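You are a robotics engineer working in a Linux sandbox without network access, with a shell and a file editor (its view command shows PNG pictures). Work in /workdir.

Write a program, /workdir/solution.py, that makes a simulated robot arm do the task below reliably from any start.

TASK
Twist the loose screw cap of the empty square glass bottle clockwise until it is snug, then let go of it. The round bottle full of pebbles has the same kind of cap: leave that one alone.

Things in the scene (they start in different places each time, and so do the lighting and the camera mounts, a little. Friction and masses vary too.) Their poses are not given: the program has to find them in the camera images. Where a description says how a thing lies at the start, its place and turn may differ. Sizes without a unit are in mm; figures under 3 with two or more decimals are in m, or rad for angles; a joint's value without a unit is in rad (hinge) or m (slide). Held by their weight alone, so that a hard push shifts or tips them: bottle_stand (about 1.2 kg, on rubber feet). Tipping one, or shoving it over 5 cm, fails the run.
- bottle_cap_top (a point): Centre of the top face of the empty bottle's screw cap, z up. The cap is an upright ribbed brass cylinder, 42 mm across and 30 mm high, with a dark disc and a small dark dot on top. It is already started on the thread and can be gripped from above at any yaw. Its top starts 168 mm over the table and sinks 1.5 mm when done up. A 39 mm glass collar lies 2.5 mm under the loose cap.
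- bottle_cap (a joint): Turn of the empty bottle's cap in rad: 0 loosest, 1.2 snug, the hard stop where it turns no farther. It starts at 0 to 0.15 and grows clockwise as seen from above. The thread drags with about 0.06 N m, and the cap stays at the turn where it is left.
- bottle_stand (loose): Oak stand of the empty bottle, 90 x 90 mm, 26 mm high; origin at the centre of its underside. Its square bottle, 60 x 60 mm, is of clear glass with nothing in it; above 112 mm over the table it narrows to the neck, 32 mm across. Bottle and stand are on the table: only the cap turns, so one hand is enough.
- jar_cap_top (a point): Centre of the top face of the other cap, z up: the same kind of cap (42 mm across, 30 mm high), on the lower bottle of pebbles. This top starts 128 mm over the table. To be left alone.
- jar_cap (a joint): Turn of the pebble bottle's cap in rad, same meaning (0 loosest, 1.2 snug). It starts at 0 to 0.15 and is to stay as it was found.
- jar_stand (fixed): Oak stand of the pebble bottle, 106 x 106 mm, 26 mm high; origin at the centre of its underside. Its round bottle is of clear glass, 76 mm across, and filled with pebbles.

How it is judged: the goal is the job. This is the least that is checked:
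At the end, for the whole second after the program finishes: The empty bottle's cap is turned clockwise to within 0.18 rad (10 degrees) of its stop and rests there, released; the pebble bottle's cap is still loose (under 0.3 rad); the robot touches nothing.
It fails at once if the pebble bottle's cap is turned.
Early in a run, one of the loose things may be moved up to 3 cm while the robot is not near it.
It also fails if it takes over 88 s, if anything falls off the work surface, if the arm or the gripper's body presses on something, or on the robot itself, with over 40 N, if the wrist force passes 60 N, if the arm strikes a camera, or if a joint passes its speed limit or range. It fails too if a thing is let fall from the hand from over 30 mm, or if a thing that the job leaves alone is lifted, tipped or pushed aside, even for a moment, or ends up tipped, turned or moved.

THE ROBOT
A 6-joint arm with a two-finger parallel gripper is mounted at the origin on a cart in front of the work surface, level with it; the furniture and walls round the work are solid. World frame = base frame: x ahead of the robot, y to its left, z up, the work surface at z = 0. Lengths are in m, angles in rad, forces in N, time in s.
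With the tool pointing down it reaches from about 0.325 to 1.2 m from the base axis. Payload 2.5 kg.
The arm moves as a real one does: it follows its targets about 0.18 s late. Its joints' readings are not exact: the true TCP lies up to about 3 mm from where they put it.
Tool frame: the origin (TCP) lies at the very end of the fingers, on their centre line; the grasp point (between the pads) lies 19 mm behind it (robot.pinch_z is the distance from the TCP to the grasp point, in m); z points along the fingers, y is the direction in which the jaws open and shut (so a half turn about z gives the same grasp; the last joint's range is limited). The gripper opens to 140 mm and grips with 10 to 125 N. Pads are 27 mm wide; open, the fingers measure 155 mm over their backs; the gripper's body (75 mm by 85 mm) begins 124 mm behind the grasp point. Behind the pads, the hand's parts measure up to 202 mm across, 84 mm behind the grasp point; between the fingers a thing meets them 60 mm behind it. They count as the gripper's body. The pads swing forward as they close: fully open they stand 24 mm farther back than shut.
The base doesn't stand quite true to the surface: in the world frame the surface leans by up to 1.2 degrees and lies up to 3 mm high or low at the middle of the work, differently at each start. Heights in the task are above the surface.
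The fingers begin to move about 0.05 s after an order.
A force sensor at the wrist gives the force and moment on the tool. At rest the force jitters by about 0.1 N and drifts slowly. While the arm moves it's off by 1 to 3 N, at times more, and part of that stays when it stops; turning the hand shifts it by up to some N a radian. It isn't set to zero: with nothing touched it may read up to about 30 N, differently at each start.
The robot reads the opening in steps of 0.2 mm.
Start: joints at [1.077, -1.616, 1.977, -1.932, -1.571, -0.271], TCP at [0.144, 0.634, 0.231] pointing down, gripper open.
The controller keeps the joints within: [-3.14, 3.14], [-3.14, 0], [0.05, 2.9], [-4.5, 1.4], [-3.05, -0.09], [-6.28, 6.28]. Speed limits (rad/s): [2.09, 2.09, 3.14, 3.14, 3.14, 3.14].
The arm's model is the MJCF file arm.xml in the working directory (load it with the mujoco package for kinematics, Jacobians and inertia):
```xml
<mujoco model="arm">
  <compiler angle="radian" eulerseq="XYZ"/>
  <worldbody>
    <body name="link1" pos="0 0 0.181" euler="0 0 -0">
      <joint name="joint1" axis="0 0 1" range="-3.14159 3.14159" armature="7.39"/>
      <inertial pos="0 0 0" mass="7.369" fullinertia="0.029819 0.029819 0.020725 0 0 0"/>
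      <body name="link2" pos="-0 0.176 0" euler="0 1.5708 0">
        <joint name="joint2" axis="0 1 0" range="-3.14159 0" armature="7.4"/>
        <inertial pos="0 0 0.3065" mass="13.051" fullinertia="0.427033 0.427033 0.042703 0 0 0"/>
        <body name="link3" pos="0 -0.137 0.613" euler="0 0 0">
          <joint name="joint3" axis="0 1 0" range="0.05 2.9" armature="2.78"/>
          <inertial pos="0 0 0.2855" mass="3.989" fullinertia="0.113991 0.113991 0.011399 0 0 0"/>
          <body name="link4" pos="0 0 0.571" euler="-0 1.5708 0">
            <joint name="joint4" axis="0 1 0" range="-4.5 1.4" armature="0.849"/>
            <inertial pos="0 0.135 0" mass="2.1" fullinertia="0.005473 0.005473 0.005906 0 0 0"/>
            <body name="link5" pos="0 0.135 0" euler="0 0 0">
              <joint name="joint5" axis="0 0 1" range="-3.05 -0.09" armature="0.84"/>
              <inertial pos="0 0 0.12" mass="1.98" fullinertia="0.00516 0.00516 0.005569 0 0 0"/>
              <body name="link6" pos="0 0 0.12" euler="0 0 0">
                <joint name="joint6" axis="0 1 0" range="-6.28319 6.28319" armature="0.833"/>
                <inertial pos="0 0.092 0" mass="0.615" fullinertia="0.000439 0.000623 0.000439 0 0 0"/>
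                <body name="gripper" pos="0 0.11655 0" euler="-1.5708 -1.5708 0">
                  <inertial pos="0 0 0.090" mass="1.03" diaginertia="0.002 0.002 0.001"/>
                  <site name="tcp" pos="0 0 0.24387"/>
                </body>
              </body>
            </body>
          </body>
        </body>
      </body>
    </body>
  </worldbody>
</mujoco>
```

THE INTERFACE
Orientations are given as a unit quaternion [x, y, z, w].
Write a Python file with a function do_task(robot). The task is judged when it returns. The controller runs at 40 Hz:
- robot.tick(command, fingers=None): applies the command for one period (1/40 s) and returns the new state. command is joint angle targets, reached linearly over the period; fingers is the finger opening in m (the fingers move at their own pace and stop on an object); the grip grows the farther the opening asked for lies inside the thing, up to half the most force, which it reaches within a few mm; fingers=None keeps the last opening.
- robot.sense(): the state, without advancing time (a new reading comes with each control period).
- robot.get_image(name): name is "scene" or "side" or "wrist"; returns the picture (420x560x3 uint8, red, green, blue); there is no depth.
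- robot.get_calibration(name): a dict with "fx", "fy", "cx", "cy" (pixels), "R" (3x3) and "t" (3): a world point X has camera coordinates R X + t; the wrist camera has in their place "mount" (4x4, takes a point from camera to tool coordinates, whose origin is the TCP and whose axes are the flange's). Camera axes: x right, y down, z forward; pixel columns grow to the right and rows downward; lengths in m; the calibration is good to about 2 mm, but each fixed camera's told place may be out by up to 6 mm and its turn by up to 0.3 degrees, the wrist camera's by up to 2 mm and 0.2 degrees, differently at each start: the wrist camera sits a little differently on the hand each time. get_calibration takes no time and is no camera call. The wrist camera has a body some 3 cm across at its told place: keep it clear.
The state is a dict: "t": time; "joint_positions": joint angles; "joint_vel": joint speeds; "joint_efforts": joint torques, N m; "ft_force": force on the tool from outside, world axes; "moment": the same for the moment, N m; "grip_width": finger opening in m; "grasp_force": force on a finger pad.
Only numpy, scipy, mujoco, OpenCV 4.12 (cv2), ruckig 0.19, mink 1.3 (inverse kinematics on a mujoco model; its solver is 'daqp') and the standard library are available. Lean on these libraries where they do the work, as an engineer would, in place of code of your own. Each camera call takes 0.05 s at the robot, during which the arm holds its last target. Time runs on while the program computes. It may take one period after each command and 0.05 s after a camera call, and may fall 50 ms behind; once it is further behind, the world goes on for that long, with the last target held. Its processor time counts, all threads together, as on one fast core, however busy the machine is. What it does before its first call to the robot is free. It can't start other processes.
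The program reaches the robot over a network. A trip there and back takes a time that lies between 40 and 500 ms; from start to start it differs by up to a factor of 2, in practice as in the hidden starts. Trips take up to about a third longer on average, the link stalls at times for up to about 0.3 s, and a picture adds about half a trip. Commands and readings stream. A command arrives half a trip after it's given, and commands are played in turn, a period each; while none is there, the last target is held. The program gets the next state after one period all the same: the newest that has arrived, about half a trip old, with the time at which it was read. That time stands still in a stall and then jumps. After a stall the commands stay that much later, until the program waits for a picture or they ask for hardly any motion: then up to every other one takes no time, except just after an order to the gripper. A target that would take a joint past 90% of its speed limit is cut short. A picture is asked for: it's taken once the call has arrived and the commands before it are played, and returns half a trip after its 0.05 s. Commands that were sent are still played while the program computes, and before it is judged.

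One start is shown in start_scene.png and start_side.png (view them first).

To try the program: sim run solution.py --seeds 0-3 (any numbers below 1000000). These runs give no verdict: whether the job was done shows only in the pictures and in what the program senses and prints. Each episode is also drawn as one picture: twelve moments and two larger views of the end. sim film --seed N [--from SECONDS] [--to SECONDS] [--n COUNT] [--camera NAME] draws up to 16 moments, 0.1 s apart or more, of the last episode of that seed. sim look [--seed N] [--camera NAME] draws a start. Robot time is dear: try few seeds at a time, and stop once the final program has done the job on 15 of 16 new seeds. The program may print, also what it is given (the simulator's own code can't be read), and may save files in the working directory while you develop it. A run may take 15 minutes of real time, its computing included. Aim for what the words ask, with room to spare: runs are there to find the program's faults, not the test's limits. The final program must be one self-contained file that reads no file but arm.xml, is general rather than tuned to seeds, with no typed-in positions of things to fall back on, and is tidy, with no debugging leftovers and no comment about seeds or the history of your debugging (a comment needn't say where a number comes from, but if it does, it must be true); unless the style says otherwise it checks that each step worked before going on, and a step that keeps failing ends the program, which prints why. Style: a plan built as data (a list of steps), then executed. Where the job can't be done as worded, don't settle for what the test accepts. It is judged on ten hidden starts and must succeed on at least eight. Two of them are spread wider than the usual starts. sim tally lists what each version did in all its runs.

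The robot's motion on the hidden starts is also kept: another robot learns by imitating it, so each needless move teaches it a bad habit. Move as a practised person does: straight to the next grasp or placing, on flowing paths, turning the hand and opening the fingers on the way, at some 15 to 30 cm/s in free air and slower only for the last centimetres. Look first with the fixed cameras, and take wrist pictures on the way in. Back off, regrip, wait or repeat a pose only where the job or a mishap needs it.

```bash
cd /workdir; ls -la; cat arm.xml | head -5; sim --help; nproc
```

View /workdir/start_scene.png

View /workdir/start_side.png

```text
total 692
drwxr-xr-x  3 agent agent   4096 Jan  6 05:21 .
drwxr-xr-x 23 root  root    4096 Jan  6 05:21 ..
-rw-r--r--  1 agent agent   1916 Jan  1  1970 arm.xml
drwxr-xr-x  2 agent agent   4096 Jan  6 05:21 pics
-rw-r--r--  1 agent agent 287349 Jan  1  1970 start_scene.png
-rw-r--r--  1 agent agent 398000 Jan  1  1970 start_side.png
<mujoco model="arm">
  <compiler angle="radian" eulerseq="XYZ"/>
  <worldbody>
    <body name="link1" pos="0 0 0.181" euler="0 0 -0">
      <joint name="joint1" axis="0 0 1" range="-3.14159 3.14159" armature="7.39"/>
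usage: sim [-h] {run,look,film,tally} ...

positional arguments:
  {run,look,film,tally}

options:
  -h, --help            show this help message and exit
4
```

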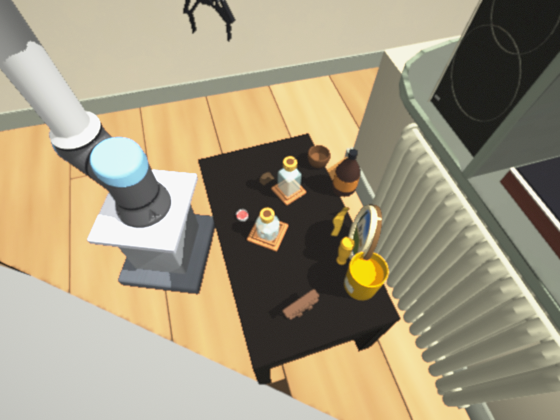

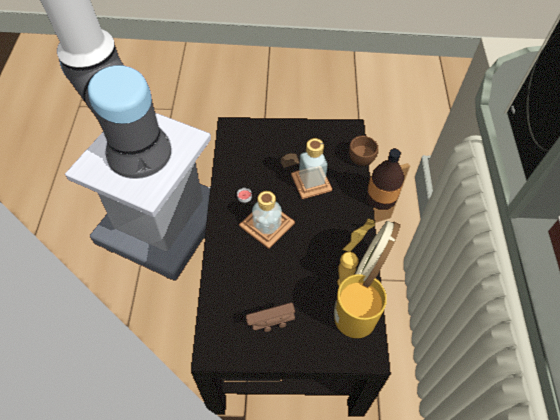

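```bash
cd /workdir; sim run --help; sim look --help; sim film --help; for s in 1 2 3; do sim look --seed $s; done; ls pics; sim tally
```

```text
usage: sim run [-h] [--seeds SEEDS] [--film] program

positional arguments:
  program

options:
  -h, --help     show this help message and exit
  --seeds SEEDS
  --film
usage: sim look [-h] [--seed SEED] [--camera CAMERA]

options:
  -h, --help       show this help message and exit
  --seed SEED
  --camera CAMERA
usage: sim film [-h] [--seed SEED] [--from START] [--to STOP] [--n N]
                [--camera CAMERA]

options:
  -h, --help       show this help message and exit
  --seed SEED
  --from START
  --to STOP
  --n N
  --camera CAMERA
picture: /workdir/pics/look_1.png
picture: /workdir/pics/look_2.png
picture: /workdir/pics/look_3.png
look_1.png
look_2.png
look_3.png
no runs yet
```

View /workdir/pics/look_1.png

View /workdir/pics/look_2.png

View /workdir/pics/look_3.png

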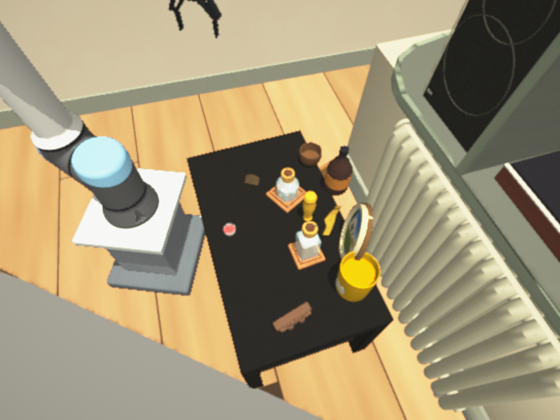

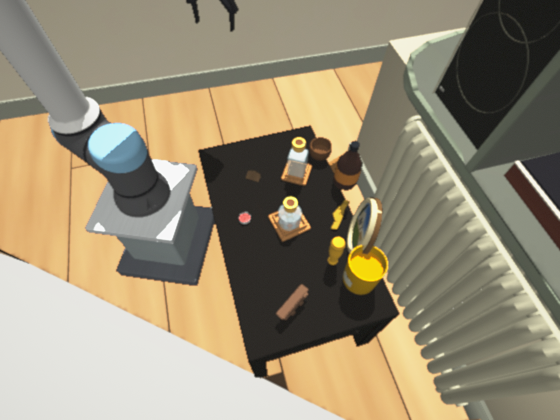

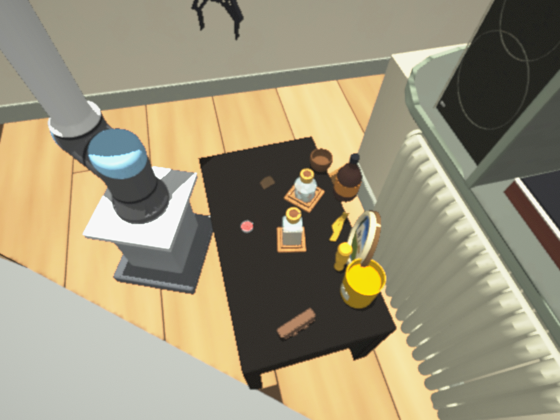

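```bash
cd /workdir; mkdir -p data; cat > cap.py <<'E'
import numpy as np, pickle, time, os
def do_task(robot):
    d={}
    s=robot.sense(); print(s, robot.pinch_z, [a for a in dir(robot) if a[0]!='_'])
    for n in ['scene','side','wrist']:
        d[n]=robot.get_image(n); d[n+'_cal']=robot.get_calibration(n); print(n,robot.sense()['t'],d[n+'_cal'])
    d['s']=s
    pickle.dump(d,open('data/c_%d.pkl'%(time.time()*1000),'wb'))
E
time sim run cap.py --seeds 0-3; ls data pics
```

```text
seed 0: ran (2.82 s)
  peaks (forces smoothed over 0.04 s; joint_speed as a share of its limit): {'wrist_N': 0.04, 'joint_speed': 0.0}
  printed:
    {'t': 0.0, 'joint_positions': array([ 1.0769978 , -1.61630101,  1.97740427, -1.9318991 , -1.57079992,
           -0.27100583]), 'joint_vel': array([ 0.0004804 , -0.00080167, -0.00163344, -0.00103919, -0.00156278,
            0.00031098]), 'joint_efforts': array([ 8.27933662e-02, -4.11964785e+01, -4.44546065e+01, -4.23050461e+00,
           -1.57043783e-02,  2.52911731e-03]), 'ft_force': array([  4.32559702,   8.12928768, -13.60478639]), 'moment': array([ 0.21698695, -0.26455293, -0.0885857 ]), 'grasp_force': 0.0, 'grip_width': 0.14007999999999998} 0.0188 ['MotionError', 'get_calibration', 'get_image', 'pinch_z', 'sense', 'tick']
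    scene 0.3417 {'fx': 358.8673733443482, 'fy': 358.8673733443482, 'cx': 277.3229961789282, 'cy': 211.38824181132898, 'R': array([[ 0.99084065,  0.13408044, -0.016039  ],
           [ 0.10433675, -0.83556186, -0.53939801],
           [-0.0857243 ,  0.53278402, -0.84189817]]), 't': array([-0.4601146 , -0.03699709,  1.26261322])}
    side 0.8167 {'fx': 527.3652601335641, 'fy': 527.3652601335641, 'cx': 281.10772883524106, 'cy': 200.3862061668051, 'R': array([[ 0.92309729,  0.38445353, -0.00932049],
           [ 0.31390518, -0.76726457, -0.5592572 ],
           [-0.22215968,  0.51332306, -0.8289418 ]]), 't': array([-0.41939292, -0.13150033,  1.54984358])}
    wrist 1.375 {'fx': 354.58286758473207, 'fy': 354.58286758473207, 'cx': 277.44150048435887, 'cy': 206.4766002640212, 'mount': array([[-2.68344252e-04, -9.75731333e-01, -2.18970988e-01,
             7.25058762e-02],
           [ 9.99999963e-01, -2.72748642e-04, -1.01147904e-05,
            -6.87484063e-03],
           [-4.98547219e-05, -2.18970983e-01,  9.75731370e-01,
            -2.23920078e-01],
           [ 0.00000000e+00,  0.00000000e+00,  0.00000000e+00,
             1.00000000e+00]])}
seed 1: ran (3.08 s)
  peaks (forces smoothed over 0.04 s; joint_speed as a share of its limit): {'wrist_N': 0.03, 'joint_speed': 0.0}
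  printed:
    {'t': 0.0, 'joint_positions': array([ 1.07700062, -1.61629854,  1.97740041, -1.93190193, -1.57079909,
           -0.27099858]), 'joint_vel': array([-8.73258105e-04,  5.58305785e-04, -2.18748784e-03,  5.50072148e-06,
            1.43967780e-03,  1.81636800e-03]), 'joint_efforts': array([-8.79196667e-01, -3.97291040e+01, -4.47765098e+01, -4.27328210e+00,
           -2.88306849e-02,  5.77354342e-03]), 'ft_force': array([ 1.1596101 , -7.88144013, -3.51172758]), 'moment': array([-0.08737328,  0.0257481 , -0.0793008 ]), 'grasp_force': 0.0, 'grip_width': 0.14007999999999998} 0.0188 ['MotionError', 'get_calibration', 'get_image', 'pinch_z', 'sense', 'tick']
    scene 0.4083 {'fx': 358.8673733443482, 'fy': 358.8673733443482, 'cx': 277.3229961789282, 'cy': 211.38824181132898, 'R': array([[ 0.99316393,  0.11556913, -0.01640696],
           [ 0.08954216, -0.84446525, -0.52807258],
           [-0.07488399,  0.52299352, -0.84904073]]), 't': array([-0.50927877, -0.01991206,  1.24833572])}
    side 0.8917 {'fx': 527.3652601335641, 'fy': 527.3652601335641, 'cx': 281.10772883524106, 'cy': 200.3862061668051, 'R': array([[ 0.90856246,  0.41711656, -0.02297911],
           [ 0.34033617, -0.77097483, -0.53830206],
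           [-0.24225102,  0.48126042, -0.84243863]]), 't': array([-0.40954239, -0.16472004,  1.57759553])}
    wrist 1.5917 {'fx': 354.58286758473207, 'fy': 354.58286758473207, 'cx': 277.44150048435887, 'cy': 206.4766002640212, 'mount': array([[-2.68344252e-04, -9.75731333e-01, -2.18970988e-01,
             7.25058282e-02],
           [ 9.99999963e-01, -2.72748642e-04, -1.01147904e-05,
            -6.87471014e-03],
           [-4.98547219e-05, -2.18970983e-01,  9.75731370e-01,
            -2.23921251e-01],
           [ 0.00000000e+00,  0.00000000e+00,  0.00000000e+00,
             1.00000000e+00]])}
seed 2: ran (2.77 s)
  peaks (forces smoothed over 0.04 s; joint_speed as a share of its limit): {'wrist_N': 0.03, 'joint_speed': 0.0}
  printed:
    {'t': 0.0, 'joint_positions': array([ 1.07700411, -1.61629848,  1.97740221, -1.93189959, -1.57080214,
           -0.27099643]), 'joint_vel': array([-0.00057329, -0.0009206 ,  0.00062551,  0.00119196,  0.0005855 ,
           -0.00157949]), 'joint_efforts': array([ 3.12729418e-01, -4.15496537e+01, -4.43774310e+01, -4.22029173e+00,
           -1.05074958e-02, -4.45289877e-03]), 'ft_force': array([ -0.32506329,  -2.8951593 , -11.71026974]), 'moment': array([ 0.07937107,  0.16856036, -0.04318696]), 'grasp_force': 0.0, 'grip_width': 0.14007999999999998} 0.0188 ['MotionError', 'get_calibration', 'get_image', 'pinch_z', 'sense', 'tick']
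    scene 0.3333 {'fx': 358.8673733443482, 'fy': 358.8673733443482, 'cx': 277.3229961789282, 'cy': 211.38824181132898, 'R': array([[ 0.98969883,  0.14278559,  0.01041639],
           [ 0.12634581, -0.83689638, -0.53257974],
           [-0.06732728,  0.52840961, -0.84631573]]), 't': array([-0.47224547, -0.05690514,  1.25839262])}
    side 0.8167 {'fx': 527.3652601335641, 'fy': 527.3652601335641, 'cx': 281.10772883524106, 'cy': 200.3862061668051, 'R': array([[ 0.9251717 ,  0.37954398,  0.00192356],
           [ 0.3130885 , -0.76029618, -0.56914436],
           [-0.21455284,  0.5271585 , -0.82223536]]), 't': array([-0.45342886, -0.11402923,  1.56351705])}
    wrist 1.3083 {'fx': 354.58286758473207, 'fy': 354.58286758473207, 'cx': 277.44150048435887, 'cy': 206.4766002640212, 'mount': array([[-2.68344252e-04, -9.75731333e-01, -2.18970988e-01,
             7.25043247e-02],
           [ 9.99999963e-01, -2.72748642e-04, -1.01147904e-05,
            -6.87370185e-03],
           [-4.98547219e-05, -2.18970983e-01,  9.75731370e-01,
            -2.23922963e-01],
           [ 0.00000000e+00,  0.00000000e+00,  0.00000000e+00,
             1.00000000e+00]])}
seed 3: ran (2.63 s)
  peaks (forces smoothed over 0.04 s; joint_speed as a share of its limit): {'wrist_N': 0.03, 'joint_speed': 0.0}
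  printed:
    {'t': 0.0, 'joint_positions': array([ 1.07700145, -1.6162989 ,  1.97739934, -1.93189967, -1.57079545,
           -0.27099998]), 'joint_vel': array([-0.00073973,  0.00085945,  0.00089652,  0.00081234,  0.00054216,
           -0.00096293]), 'joint_efforts': array([ 1.06566435e+00, -4.16010995e+01, -4.43634191e+01, -4.21149376e+00,
            3.55347028e-02, -1.01746488e-03]), 'ft_force': array([3.87706488, 0.0790516 , 0.54692352]), 'moment': array([ 0.00133263, -0.05103965, -0.02567403]), 'grasp_force': 0.0, 'grip_width': 0.14007999999999998} 0.0188 ['MotionError', 'get_calibration', 'get_image', 'pinch_z', 'sense', 'tick']
    scene 0.3 {'fx': 358.8673733443482, 'fy': 358.8673733443482, 'cx': 277.3229961789282, 'cy': 211.38824181132898, 'R': array([[ 0.98551555,  0.16607253,  0.03433689],
           [ 0.15852225, -0.83021161, -0.5344337 ],
           [-0.06024787,  0.53213588, -0.84451264]]), 't': array([-0.475876  , -0.04624122,  1.25093092])}
    side 0.7917 {'fx': 527.3652601335641, 'fy': 527.3652601335641, 'cx': 281.10772883524106, 'cy': 200.3862061668051, 'R': array([[ 0.92052884,  0.38917739,  0.03417026],
           [ 0.34367361, -0.76508591, -0.54454753],
           [-0.1857824 ,  0.51301512, -0.83803364]]), 't': array([-0.44544721, -0.14871012,  1.54168791])}
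    wrist 1.2167 {'fx': 354.58286758473207, 'fy': 354.58286758473207, 'cx': 277.44150048435887, 'cy': 206.4766002640212, 'mount': array([[-2.68344252e-04, -9.75731333e-01, -2.18970988e-01,
             7.25053037e-02],
           [ 9.99999963e-01, -2.72748642e-04, -1.01147904e-05,
            -6.87445944e-03],
           [-4.98547219e-05, -2.18970983e-01,  9.75731370e-01,
            -2.23920727e-01],
           [ 0.00000000e+00,  0.00000000e+00,  0.00000000e+00,
             1.00000000e+00]])}
4 run
data:
c_1799212930943.pkl
c_1799212930977.pkl
c_1799212931492.pkl
c_1799212931689.pkl

pics:
look_1.png
look_2.png
look_3.png

real	0m6.209s
user	0m0.031s
sys	0m0.000s
```

```bash
cd /workdir; cat > v.py <<'E'
import pickle,glob,cv2,numpy as np
rows=[]
for f in sorted(glob.glob('data/c_*')):
    d=pickle.load(open(f,'rb'))
    r=[]
    for n in ['scene','side']:
        c=d[n+'_cal']; print(n,-c['R'].T@c['t'])
        p=c['R']@np.array([.6,0.0,.1])+c['t']; u=int(c['fx']*p[0]/p[2]+c['cx']); v=int(c['fy']*p[1]/p[2]+c['cy'])
        r.append(cv2.resize(d[n][v-90:v+70,u-90:u+90],None,fx=4,fy=4,interpolation=cv2.INTER_CUBIC))
    rows.append(np.hstack(r))
cv2.imwrite('pics/a.png',np.vstack(rows[:2])[...,::-1]);cv2.imwrite('pics/b.png',np.vstack(rows[2:])[...,::-1])
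cv2.imwrite('pics/w.png',d['wrist'][...,::-1])
E
python3 v.py
```

View /workdir/pics/a.png

View /workdir/pics/b.png

View /workdir/pics/w.png

```text
scene [ 0.55929467 -0.64514062  1.03961004]
side [ 0.79065781 -0.7388211   1.22155212]
scene [ 0.55167939 -0.6250253   1.04805421]
side [ 0.74757323 -0.73132724  1.22622765]
scene [ 0.60106064 -0.61082963  1.04101714]
side [ 0.81032914 -0.71540238  1.23094737]
scene [ 0.56799704 -0.64192114  1.03565583]
side [ 0.77273186 -0.7352289   1.20727868]
```

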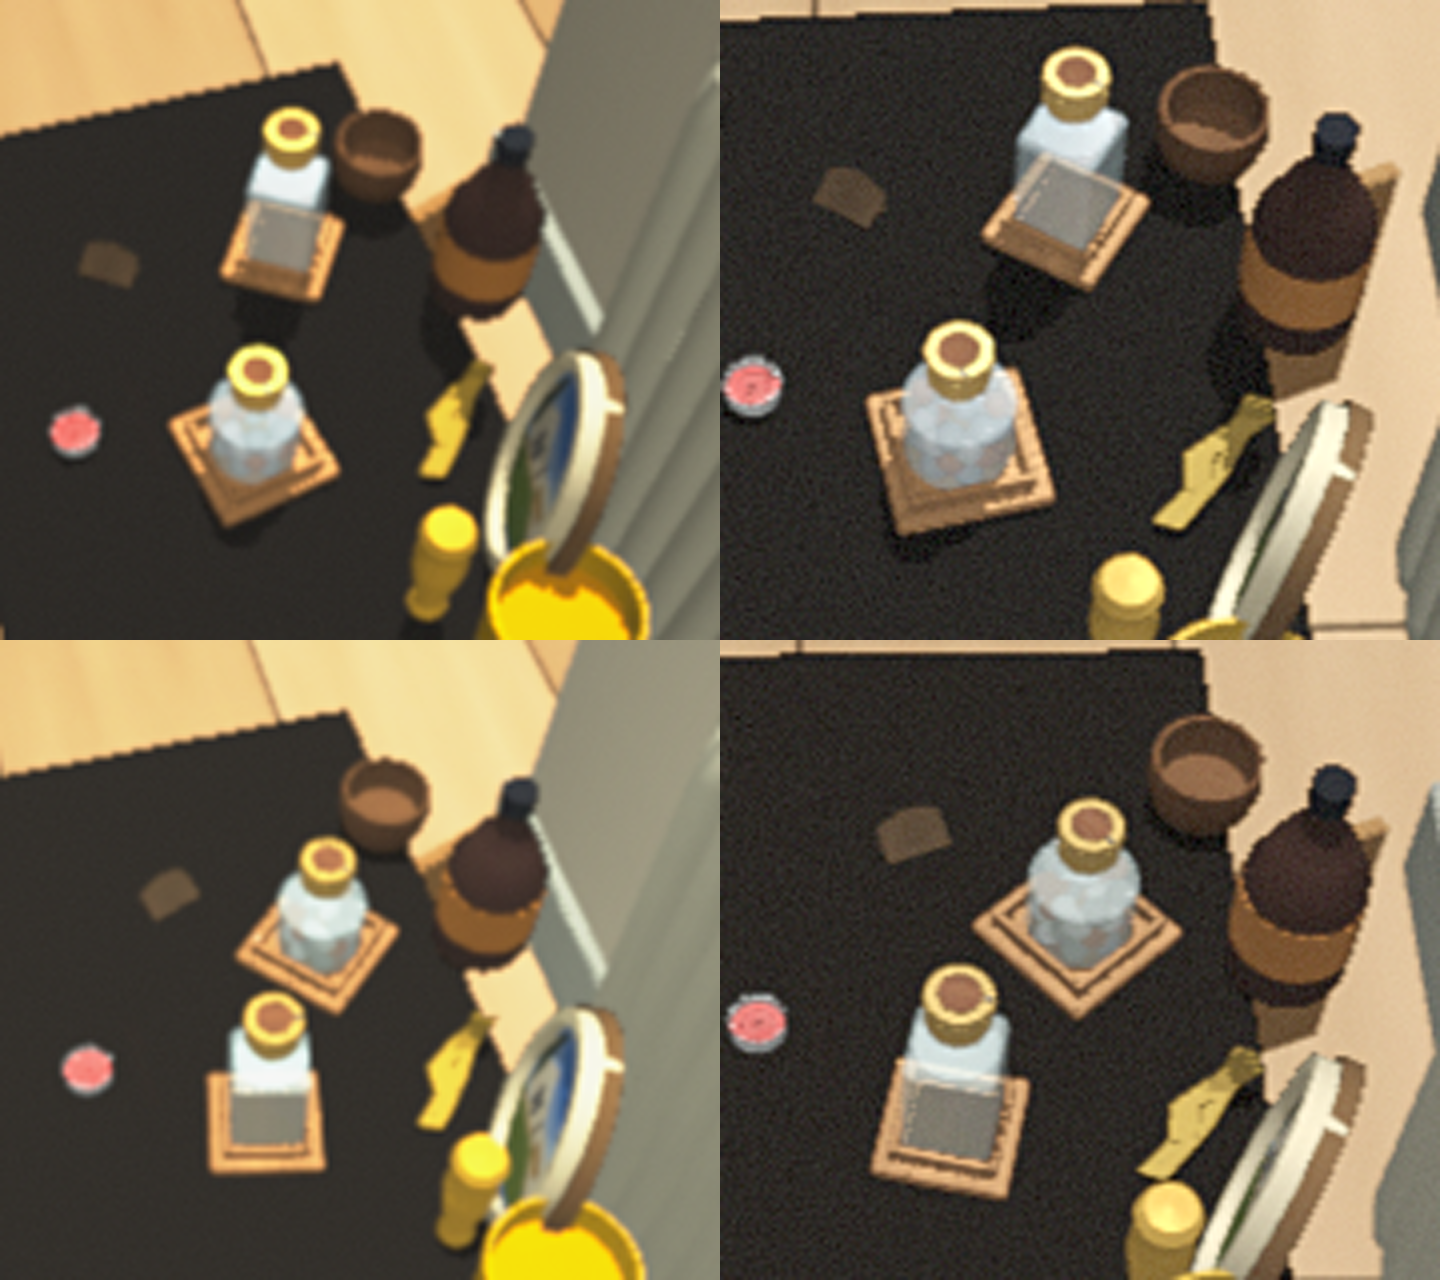

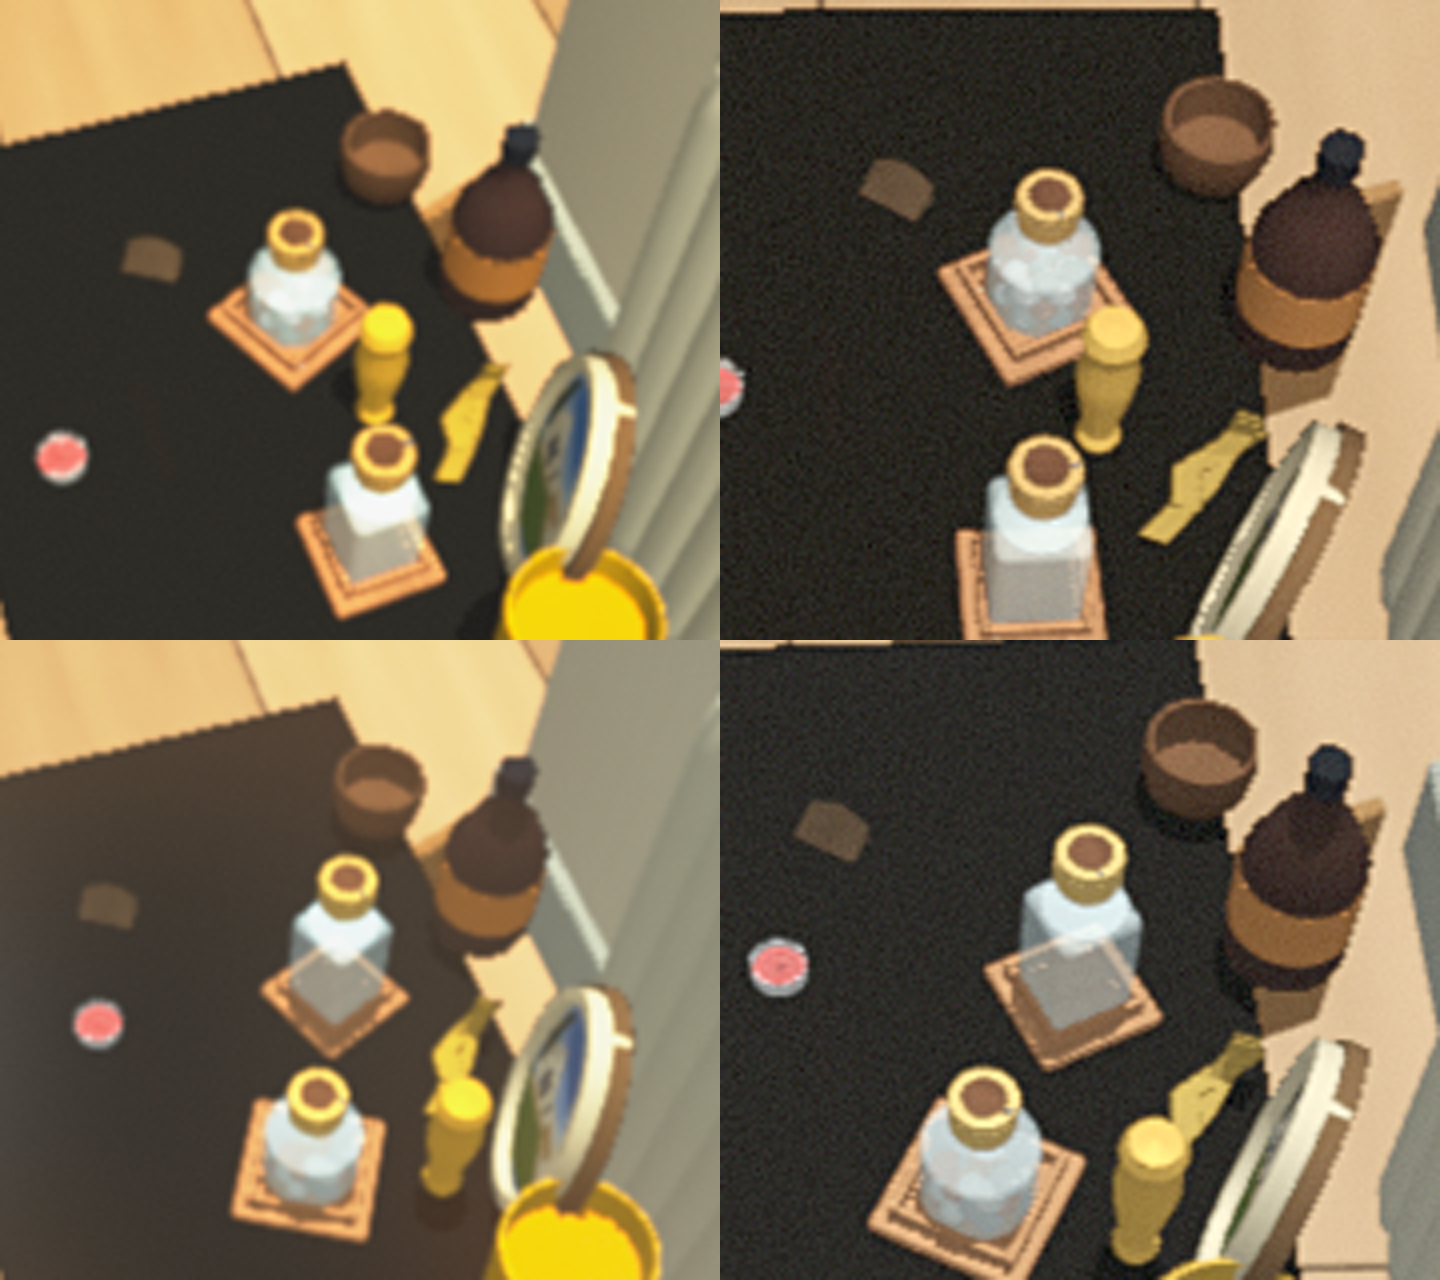

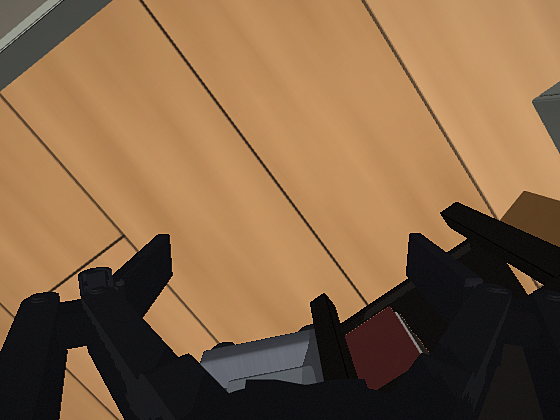

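```bash
cd /workdir; cat > p1.py <<'E'
import pickle,glob,cv2,numpy as np,time,mujoco
from scipy import ndimage
def ray(c,uv):
    d=c['R'].T@np.array([(uv[0]-c['cx'])/c['fx'],(uv[1]-c['cy'])/c['fy'],1]); return -c['R'].T@c['t'],d/np.linalg.norm(d)
def tri(rs):
    A=sum(np.eye(3)-np.outer(d,d) for o,d in rs); b=sum((np.eye(3)-np.outer(d,d))@o for o,d in rs)
    p=np.linalg.solve(A,b); o,d=rs[0]; return p,np.linalg.norm(np.cross(p-o,d))*2
def ortho(img,c,x0,y0,n,s,z):
    K=np.array([[c['fx'],0,c['cx']],[0,c['fy'],c['cy']],[0,0,1]])
    H=K@np.c_[c['R'][:,0]*s,c['R'][:,1]*s,c['R']@[x0,y0,z]+c['t']]
    return cv2.warpPerspective(img,H,n,flags=cv2.INTER_LINEAR|cv2.WARP_INVERSE_MAP),H
fs=sorted(glob.glob('data/c_*'))
for f in fs:
    d=pickle.load(open(f,'rb'))
    for n in ['scene','side']:
        t=time.time();s=.002
        o,H=ortho(d[n].astype(np.float32),d[n+'_cal'],.25,-.6,(450,600),s,.148)
        k=11;r=np.hypot(*np.mgrid[-k:k+1,-k:k+1])*s
        g=np.minimum(o[...,0],o[...,1]*1.2)-0.5*o[...,2]
        disc=cv2.filter2D(g,-1,((r<.009)/(r<.009).sum()).astype(np.float32))
        ring=np.min([np.roll(g,(round(8.3*np.sin(a)),round(8.3*np.cos(a))),(0,1)) for a in np.arange(16)*np.pi/8],0)
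        sc=(ring-disc)/(ring+disc+20).clip(1)
        pk=np.argwhere((sc==ndimage.maximum_filter(sc,15))&(sc>.03))
        pk=sorted(pk,key=lambda p:-sc[tuple(p)])[:5]
        print(n,[(round(.25+p[1]*s,3),round(-.6+p[0]*s,3),round(float(sc[tuple(p)]),2)) for p in pk],round(time.time()-t,3))
d=pickle.load(open(fs[0],'rb'))
def T(a,b):
    rs=[]
    for n,q in (('scene',a),('side',(b[0]-720,b[1]))):
        c=d[n+'_cal']
        p=c['R']@np.array([.6,0.0,.1])+c['t']; u=int(c['fx']*p[0]/p[2]+c['cx']); v=int(c['fy']*p[1]/p[2]+c['cy'])
        rs.append(ray(c,(u-90+(q[0]-1.5)/4,v-90+(q[1]-1.5)/4)))
    return tri(rs)
for nm,a,b in [('cap',(292,129),(1076,72)),('jar',(258,371),(959,350)),('brown',(515,135),(1337,126)),('mirror',(615,405),(1345,468)),('mirror top',(580,355),(1335,405)),('mill',(449,527),(1128,578)),('tea',(75,432),(752,384))]: print(nm,T(a,b))
m=mujoco.MjModel.from_xml_path('arm.xml');dd=mujoco.MjData(m);dd.qpos[:]=d['s']['joint_positions'];mujoco.mj_forward(m,dd);print(dd.site_xpos,dd.site_xmat.reshape(3,3))
E
python3 p1.py
```

```text
scene [(np.float64(0.518), np.float64(0.194), 0.24), (np.float64(0.522), np.float64(-0.05), 0.2), (np.float64(0.702), np.float64(0.192), 0.13), (np.float64(0.65), np.float64(-0.596), 0.05), (np.float64(0.586), np.float64(-0.368), 0.05)] 0.044
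side [(np.float64(0.52), np.float64(0.192), 0.24), (np.float64(0.53), np.float64(-0.05), 0.22), (np.float64(1.146), np.float64(0.19), 0.16), (np.float64(0.7), np.float64(0.186), 0.14), (np.float64(0.776), np.float64(-0.15), 0.07)] 0.022
scene [(np.float64(0.556), np.float64(0.102), 0.21), (np.float64(0.534), np.float64(-0.054), 0.2), (np.float64(0.702), np.float64(0.184), 0.13), (np.float64(0.558), np.float64(0.008), 0.03)] 0.031
side [(np.float64(0.564), np.float64(0.102), 0.2), (np.float64(0.698), np.float64(0.18), 0.18), (np.float64(0.536), np.float64(-0.054), 0.18), (np.float64(0.254), np.float64(0.102), 0.1), (np.float64(0.722), np.float64(-0.054), 0.07)] 0.02
scene [(np.float64(0.536), np.float64(0.084), 0.28), (np.float64(0.622), np.float64(-0.104), 0.28), (np.float64(0.708), np.float64(0.182), 0.1), (np.float64(0.466), np.float64(-0.596), 0.04)] 0.02
side [(np.float64(0.54), np.float64(0.082), 0.29), (np.float64(0.616), np.float64(-0.106), 0.27), (np.float64(0.702), np.float64(0.176), 0.12), (np.float64(0.778), np.float64(-0.158), 0.11), (np.float64(0.608), np.float64(-0.06), 0.04)] 0.021
scene [(np.float64(0.57), np.float64(-0.114), 0.28), (np.float64(0.578), np.float64(0.086), 0.27), (np.float64(0.58), np.float64(-0.19), 0.03)] 0.021
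side [(np.float64(0.572), np.float64(0.08), 0.24), (np.float64(0.576), np.float64(-0.116), 0.2), (np.float64(0.694), np.float64(0.188), 0.16), (np.float64(0.716), np.float64(-0.058), 0.07), (np.float64(0.622), np.float64(-0.386), 0.07)] 0.024
cap (array([0.51968657, 0.19664163, 0.14411432]), np.float64(0.0018078850242496246))
jar (array([ 0.51931628, -0.0151011 ,  0.09333343]), np.float64(0.0003638591056741438))
brown (array([0.70038173, 0.18972504, 0.17484639]), np.float64(0.00038974410741798984))
mirror (array([ 0.7766157 , -0.06554622,  0.18375139]), np.float64(0.0006743315974465552))
mirror top (array([ 0.75841734, -0.00530432,  0.154312  ]), np.float64(0.00023244977793943612))
mill (array([ 0.67602508, -0.13397083,  0.09809803]), np.float64(0.00022543025783756205))
tea (array([ 0.36440198, -0.0194255 , -0.03036281]), np.float64(0.0002971103057344629))
[[0.14363029 0.63394407 0.23120443]] [[ 2.20953591e-01  9.75284323e-01  5.00354377e-06]
 [ 9.75284323e-01 -2.20953591e-01 -1.04344349e-05]
 [-9.07098985e-06  7.18540367e-06 -1.00000000e+00]]
```

```bash
cd /workdir; cat > solution.py <<'E'
"""Twist the cap of the empty square bottle until it is snug, then let go."""
from dataclasses import dataclass

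import cv2
import mink
import mujoco
import numpy as np
import ruckig
from scipy import ndimage
from scipy.interpolate import BPoly
from scipy.spatial.transform import Rotation

cv2.setNumThreads(1)
DT = 1 / 40
UP = np.array([0.0, 0.0, 1.0])
CAP_RADIUS = 0.021
BOTTLE_TOP = 0.168
JAR_TOP = 0.128
DISC_RADIUS = 0.013

class StepFailed(Exception):
    pass

@dataclass
class View:
    """A picture with its pinhole camera: a world point X lies at K (R X + t)."""
    image: np.ndarray
    K: np.ndarray
    R: np.ndarray
    t: np.ndarray

    @property
    def eye(self):
        return -self.R.T @ self.t

    def sample(self, points):
        """Colours at which world points (rows x columns x 3) are seen."""
        p = (points @ self.R.T + self.t) @ self.K.T
        uv = (p[..., :2] / p[..., 2:]).astype(np.float32)
        return cv2.remap(self.image, uv, None, cv2.INTER_LINEAR)

    def top_down(self, corner, size, step):
        """The picture redrawn on the level plane through corner; columns run along x, rows along y."""
        H = self.K @ np.c_[self.R[:, :2] * step, self.R @ corner + self.t]
        return cv2.warpPerspective(self.image, H, size, flags=cv2.INTER_LINEAR | cv2.WARP_INVERSE_MAP)

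    def at_height(self, point, z):
        """Where the line of sight through point meets the height z."""
        ray = point - self.eye
        return self.eye + ray * (z - self.eye[2]) / ray[2]

def brassiness(rgb):
    return np.minimum(rgb[..., 0], 1.2 * rgb[..., 1]) - 0.5 * rgb[..., 2]

def circles(centre, radii, count):
    a = np.arange(count) * 2 * np.pi / count
    spokes = np.c_[np.cos(a), np.sin(a), np.zeros(count)]
    return centre + spokes[:, None] * np.asarray(radii)[None, :, None]

def spot_caps(view, centre, reach):
    """Brass rings round a brown disc, as points on the level plane through centre, clearest first."""
    step = 0.002
    n = int(2 * reach / step)
    corner = centre - [reach, reach, 0]
    brass = brassiness(view.top_down(corner, (n, n), step))
    radius = np.hypot(*np.mgrid[-9:10, -9:10]) * step
    inner = (radius < 0.7 * DISC_RADIUS).astype(np.float32)
    disc = cv2.filter2D(brass, -1, inner / inner.sum())
    ring = cv2.erode(brass, (abs(radius - (DISC_RADIUS + CAP_RADIUS) / 2) < step / 2).astype(np.uint8))
    score = (ring - disc) / np.maximum(ring + disc + 20, 1)
    peaks = np.argwhere((score == cv2.dilate(score, np.ones((15, 15)))) & (score > 0.04))
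    out=[]
    for row, col in sorted(peaks, key=lambda p: -score[tuple(p)])[:8]:
        out.append((corner + [col * step, row * step, 0],score[row,col]))
    return out

class Arm:
    def __init__(self, robot):
        self.robot = robot
        self.model = mujoco.MjModel.from_xml_path("arm.xml")
        self.ik = mink.Configuration(self.model)
        self.task = mink.FrameTask("tcp", "site", position_cost=1.0, orientation_cost=1.0)
        self.state = robot.sense()
        self.joints = np.array(self.state["joint_positions"])
        T = self.tool_pose(self.joints)
        self.pose = np.r_[T[:3, 3], np.arctan2(T[1, 0], T[0, 0])]

    def tool_pose(self, joints):
        self.ik.update(joints)
        return self.ik.get_transform_frame_to_world("tcp", "site").as_matrix()

    def command(self, pose, fingers=None):
        rotation = mink.SO3.from_rpy_radians(np.pi, 0.0, pose[3])
        self.task.set_target(mink.SE3.from_rotation_and_translation(rotation, pose[:3]))
        self.ik.update(self.joints)
        for _ in range(2):
            self.ik.integrate_inplace(mink.solve_ik(self.ik, [self.task], 1.0, "daqp", damping=1e-9), 1.0)
        self.joints, self.pose = self.ik.q, np.array(pose)
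        self.state = self.robot.tick(self.joints, fingers)

    def hold(self, seconds, fingers=None):
        for _ in range(round(seconds / DT)):
            self.command(self.pose, fingers)

    def move(self, waypoints, speed, accel, fingers=None):
        curve = BPoly(np.array([self.pose, *waypoints])[:, None], [0, 1])
        u = np.linspace(0, 1, 200)
        along = np.r_[0, np.cumsum(np.linalg.norm(np.diff(curve(u), axis=0) * [1, 1, 1, 0.1], axis=1))]
        for s in profile(along[-1], speed, accel):
            self.command(curve(np.interp(s, along, u)), fingers)

    def view(self, name):
        image = self.robot.get_image(name).astype(np.float32)
        self.state = self.robot.sense()
        c = self.robot.get_calibration(name)
        K = np.array([[c["fx"], 0, c["cx"]], [0, c["fy"], c["cy"]], [0, 0, 1]])
        if "mount" not in c:
            return View(image, K, np.array(c["R"]), np.array(c["t"]))
        T = np.linalg.inv(self.tool_pose(self.state["joint_positions"]) @ c["mount"])
        return View(image, K, T[:3, :3], T[:3, 3])

def profile(distance, speed, accel):
    goal = ruckig.InputParameter(1)
    goal.target_position = [distance]
    goal.max_velocity, goal.max_acceleration, goal.max_jerk = [speed], [accel], [6 * accel]
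    path = ruckig.Trajectory(1)
    ruckig.Ruckig(1).calculate(goal, path)
    return [path.at_time(min(t, path.duration))[0][0] for t in np.arange(DT, path.duration + DT, DT)]

def triangulate(sightings):
    A, b = np.zeros((3, 3)), np.zeros(3)
    for view, point in sightings:
        d = (point - view.eye) / np.linalg.norm(point - view.eye)
        P = np.eye(3) - np.outer(d, d)
        A, b = A + P, b + P @ point
    X = np.linalg.solve(A, b)
    return X, 2 * np.linalg.norm(P @ (X - point))

def do_task(robot):
    arm=Arm(robot)
    vs=[arm.view(n) for n in ('scene','side')]
    S=[[p for p,s in spot_caps(v,np.array([.7,0,.148]),.5)[:2]] for v in vs]
    c=[triangulate([(vs[0],a),(vs[1],b)])+(b,) for a in S[0] for b in S[1]]
    c=[x for x in c if x[1]<.015 and abs(x[0][2]-.148)<.1]; print(c)
    cap=vs[1].at_height(max(c,key=lambda x:x[0][2])[2],.168)
    g=np.r_[cap+.055*UP,.6]
    arm.move([g+[0,0,.08,0],g],.3,.6,.08)
    arm.hold(.2)
    v=arm.view('wrist')
    print(spot_caps(v,cap,.25))
    arm.hold(.5)
    arm.view('wrist')
E
cat > wrap.py <<'E'

import pickle as _pk, time as _tm
_inner = do_task
class _Rec:
    def __init__(s, r): s.r=r; s.log=[]; s.pics=[]; s.pinch_z=r.pinch_z
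    def sense(s): return s.r.sense()
    def get_calibration(s,n): return s.r.get_calibration(n)
    def tick(s,q,fingers=None):
        st=s.r.tick(q,fingers); s.log.append((np.array(q),fingers,st)); return st
    def get_image(s,n):
        im=s.r.get_image(n); s.pics.append((n,im,s.r.get_calibration(n),s.r.sense(),len(s.log))); return im
def do_task(robot):
    r=_Rec(robot)
    try:
        _inner(r)
        print('program ended at',r.sense()['t'])
        r.get_image('wrist'); r.get_image('side')
    finally:
        f='data/r_%d.pkl'%(_tm.time()*1000); print(f)
        _pk.dump((r.log,r.pics),open(f,'wb'))
E
cat solution.py wrap.py > dev.py; sim run dev.py --seeds 1-2
```

```text
seed 1: ran (9.2 s)
  peaks (forces smoothed over 0.04 s; joint_speed as a share of its limit): {'wrist_N': 1.15, 'joint_speed': 0.32}
  printed:
    [(array([0.53691181, 0.09738217, 0.12898695]), np.float64(0.0022654193513710107), array([0.542, 0.082, 0.148])), (array([ 0.6195862 , -0.1159505 ,  0.16909923]), np.float64(0.003352629480770126), array([ 0.616, -0.106,  0.148]))]
    [(array([0.55158889, 0.07874548, 0.168     ]), np.float32(0.15666479)), (array([ 0.61558889, -0.11525452,  0.168     ]), np.float32(0.09101404))]
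    program ended at 6.5333
    data/r_1799213100482.pkl
seed 2: ran (7.85 s, 0.05 s of it while the program computed)
  peaks (forces smoothed over 0.04 s; joint_speed as a share of its limit): {'wrist_N': 1.18, 'joint_speed': 0.28}
  printed:
    [(array([0.51730803, 0.21021148, 0.13007413]), np.float64(0.0009914696612686768), array([0.522, 0.194, 0.148])), (array([ 0.52001082, -0.01778307,  0.09877482]), np.float64(0.0010714121661027426), array([ 0.532, -0.05 ,  0.148]))]
    [(array([0.52100503, 0.16462178, 0.168     ]), np.float32(0.12413484))]
    program ended at 5.4083
    data/r_1799213098199.pkl
seed 1 drawn, picture: /workdir/pics/film_6_1.png
seed 2 drawn, picture: /workdir/pics/film_6_2.png
2 run
```

```bash
cd /workdir; cat > v.py <<'E'
import pickle,glob,cv2,numpy as np,sys
rows=[]
for f in sys.argv[1:]:
    log,pics=pickle.load(open(f,'rb'))
    w=[p for p in pics if p[0]=='wrist']
    for p in w: print(p[3]['t'],p[4],(p[3]['joint_positions']-log[p[4]-1][0]).round(4),p[3]['grip_width'])
    rows.append(np.hstack([w[0][1],w[-1][1]]))
cv2.imwrite('pics/a.png',cv2.resize(np.vstack(rows)[...,::-1],None,fx=1.5,fy=1.5,interpolation=cv2.INTER_CUBIC))
E
python3 v.py data/r_*
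```

View /workdir/pics/a.png

View /workdir/pics/film_6_1.png

```text
4.3667 118 [ 0.0001 -0.0001 -0.0001  0.0003 -0.      0.    ] 0.079928
5.4083 138 [ 0. -0. -0.  0.  0. -0.] 0.079928
5.875 138 [-0.  0.  0. -0. -0. -0.] 0.079928
5.4583 156 [ 0.0001 -0.0001 -0.0001  0.0002 -0.     -0.    ] 0.079928
6.5333 176 [ 0. -0. -0.  0.  0.  0.] 0.079928
7.1333 176 [ 0. -0.  0.  0. -0. -0.] 0.079928
```

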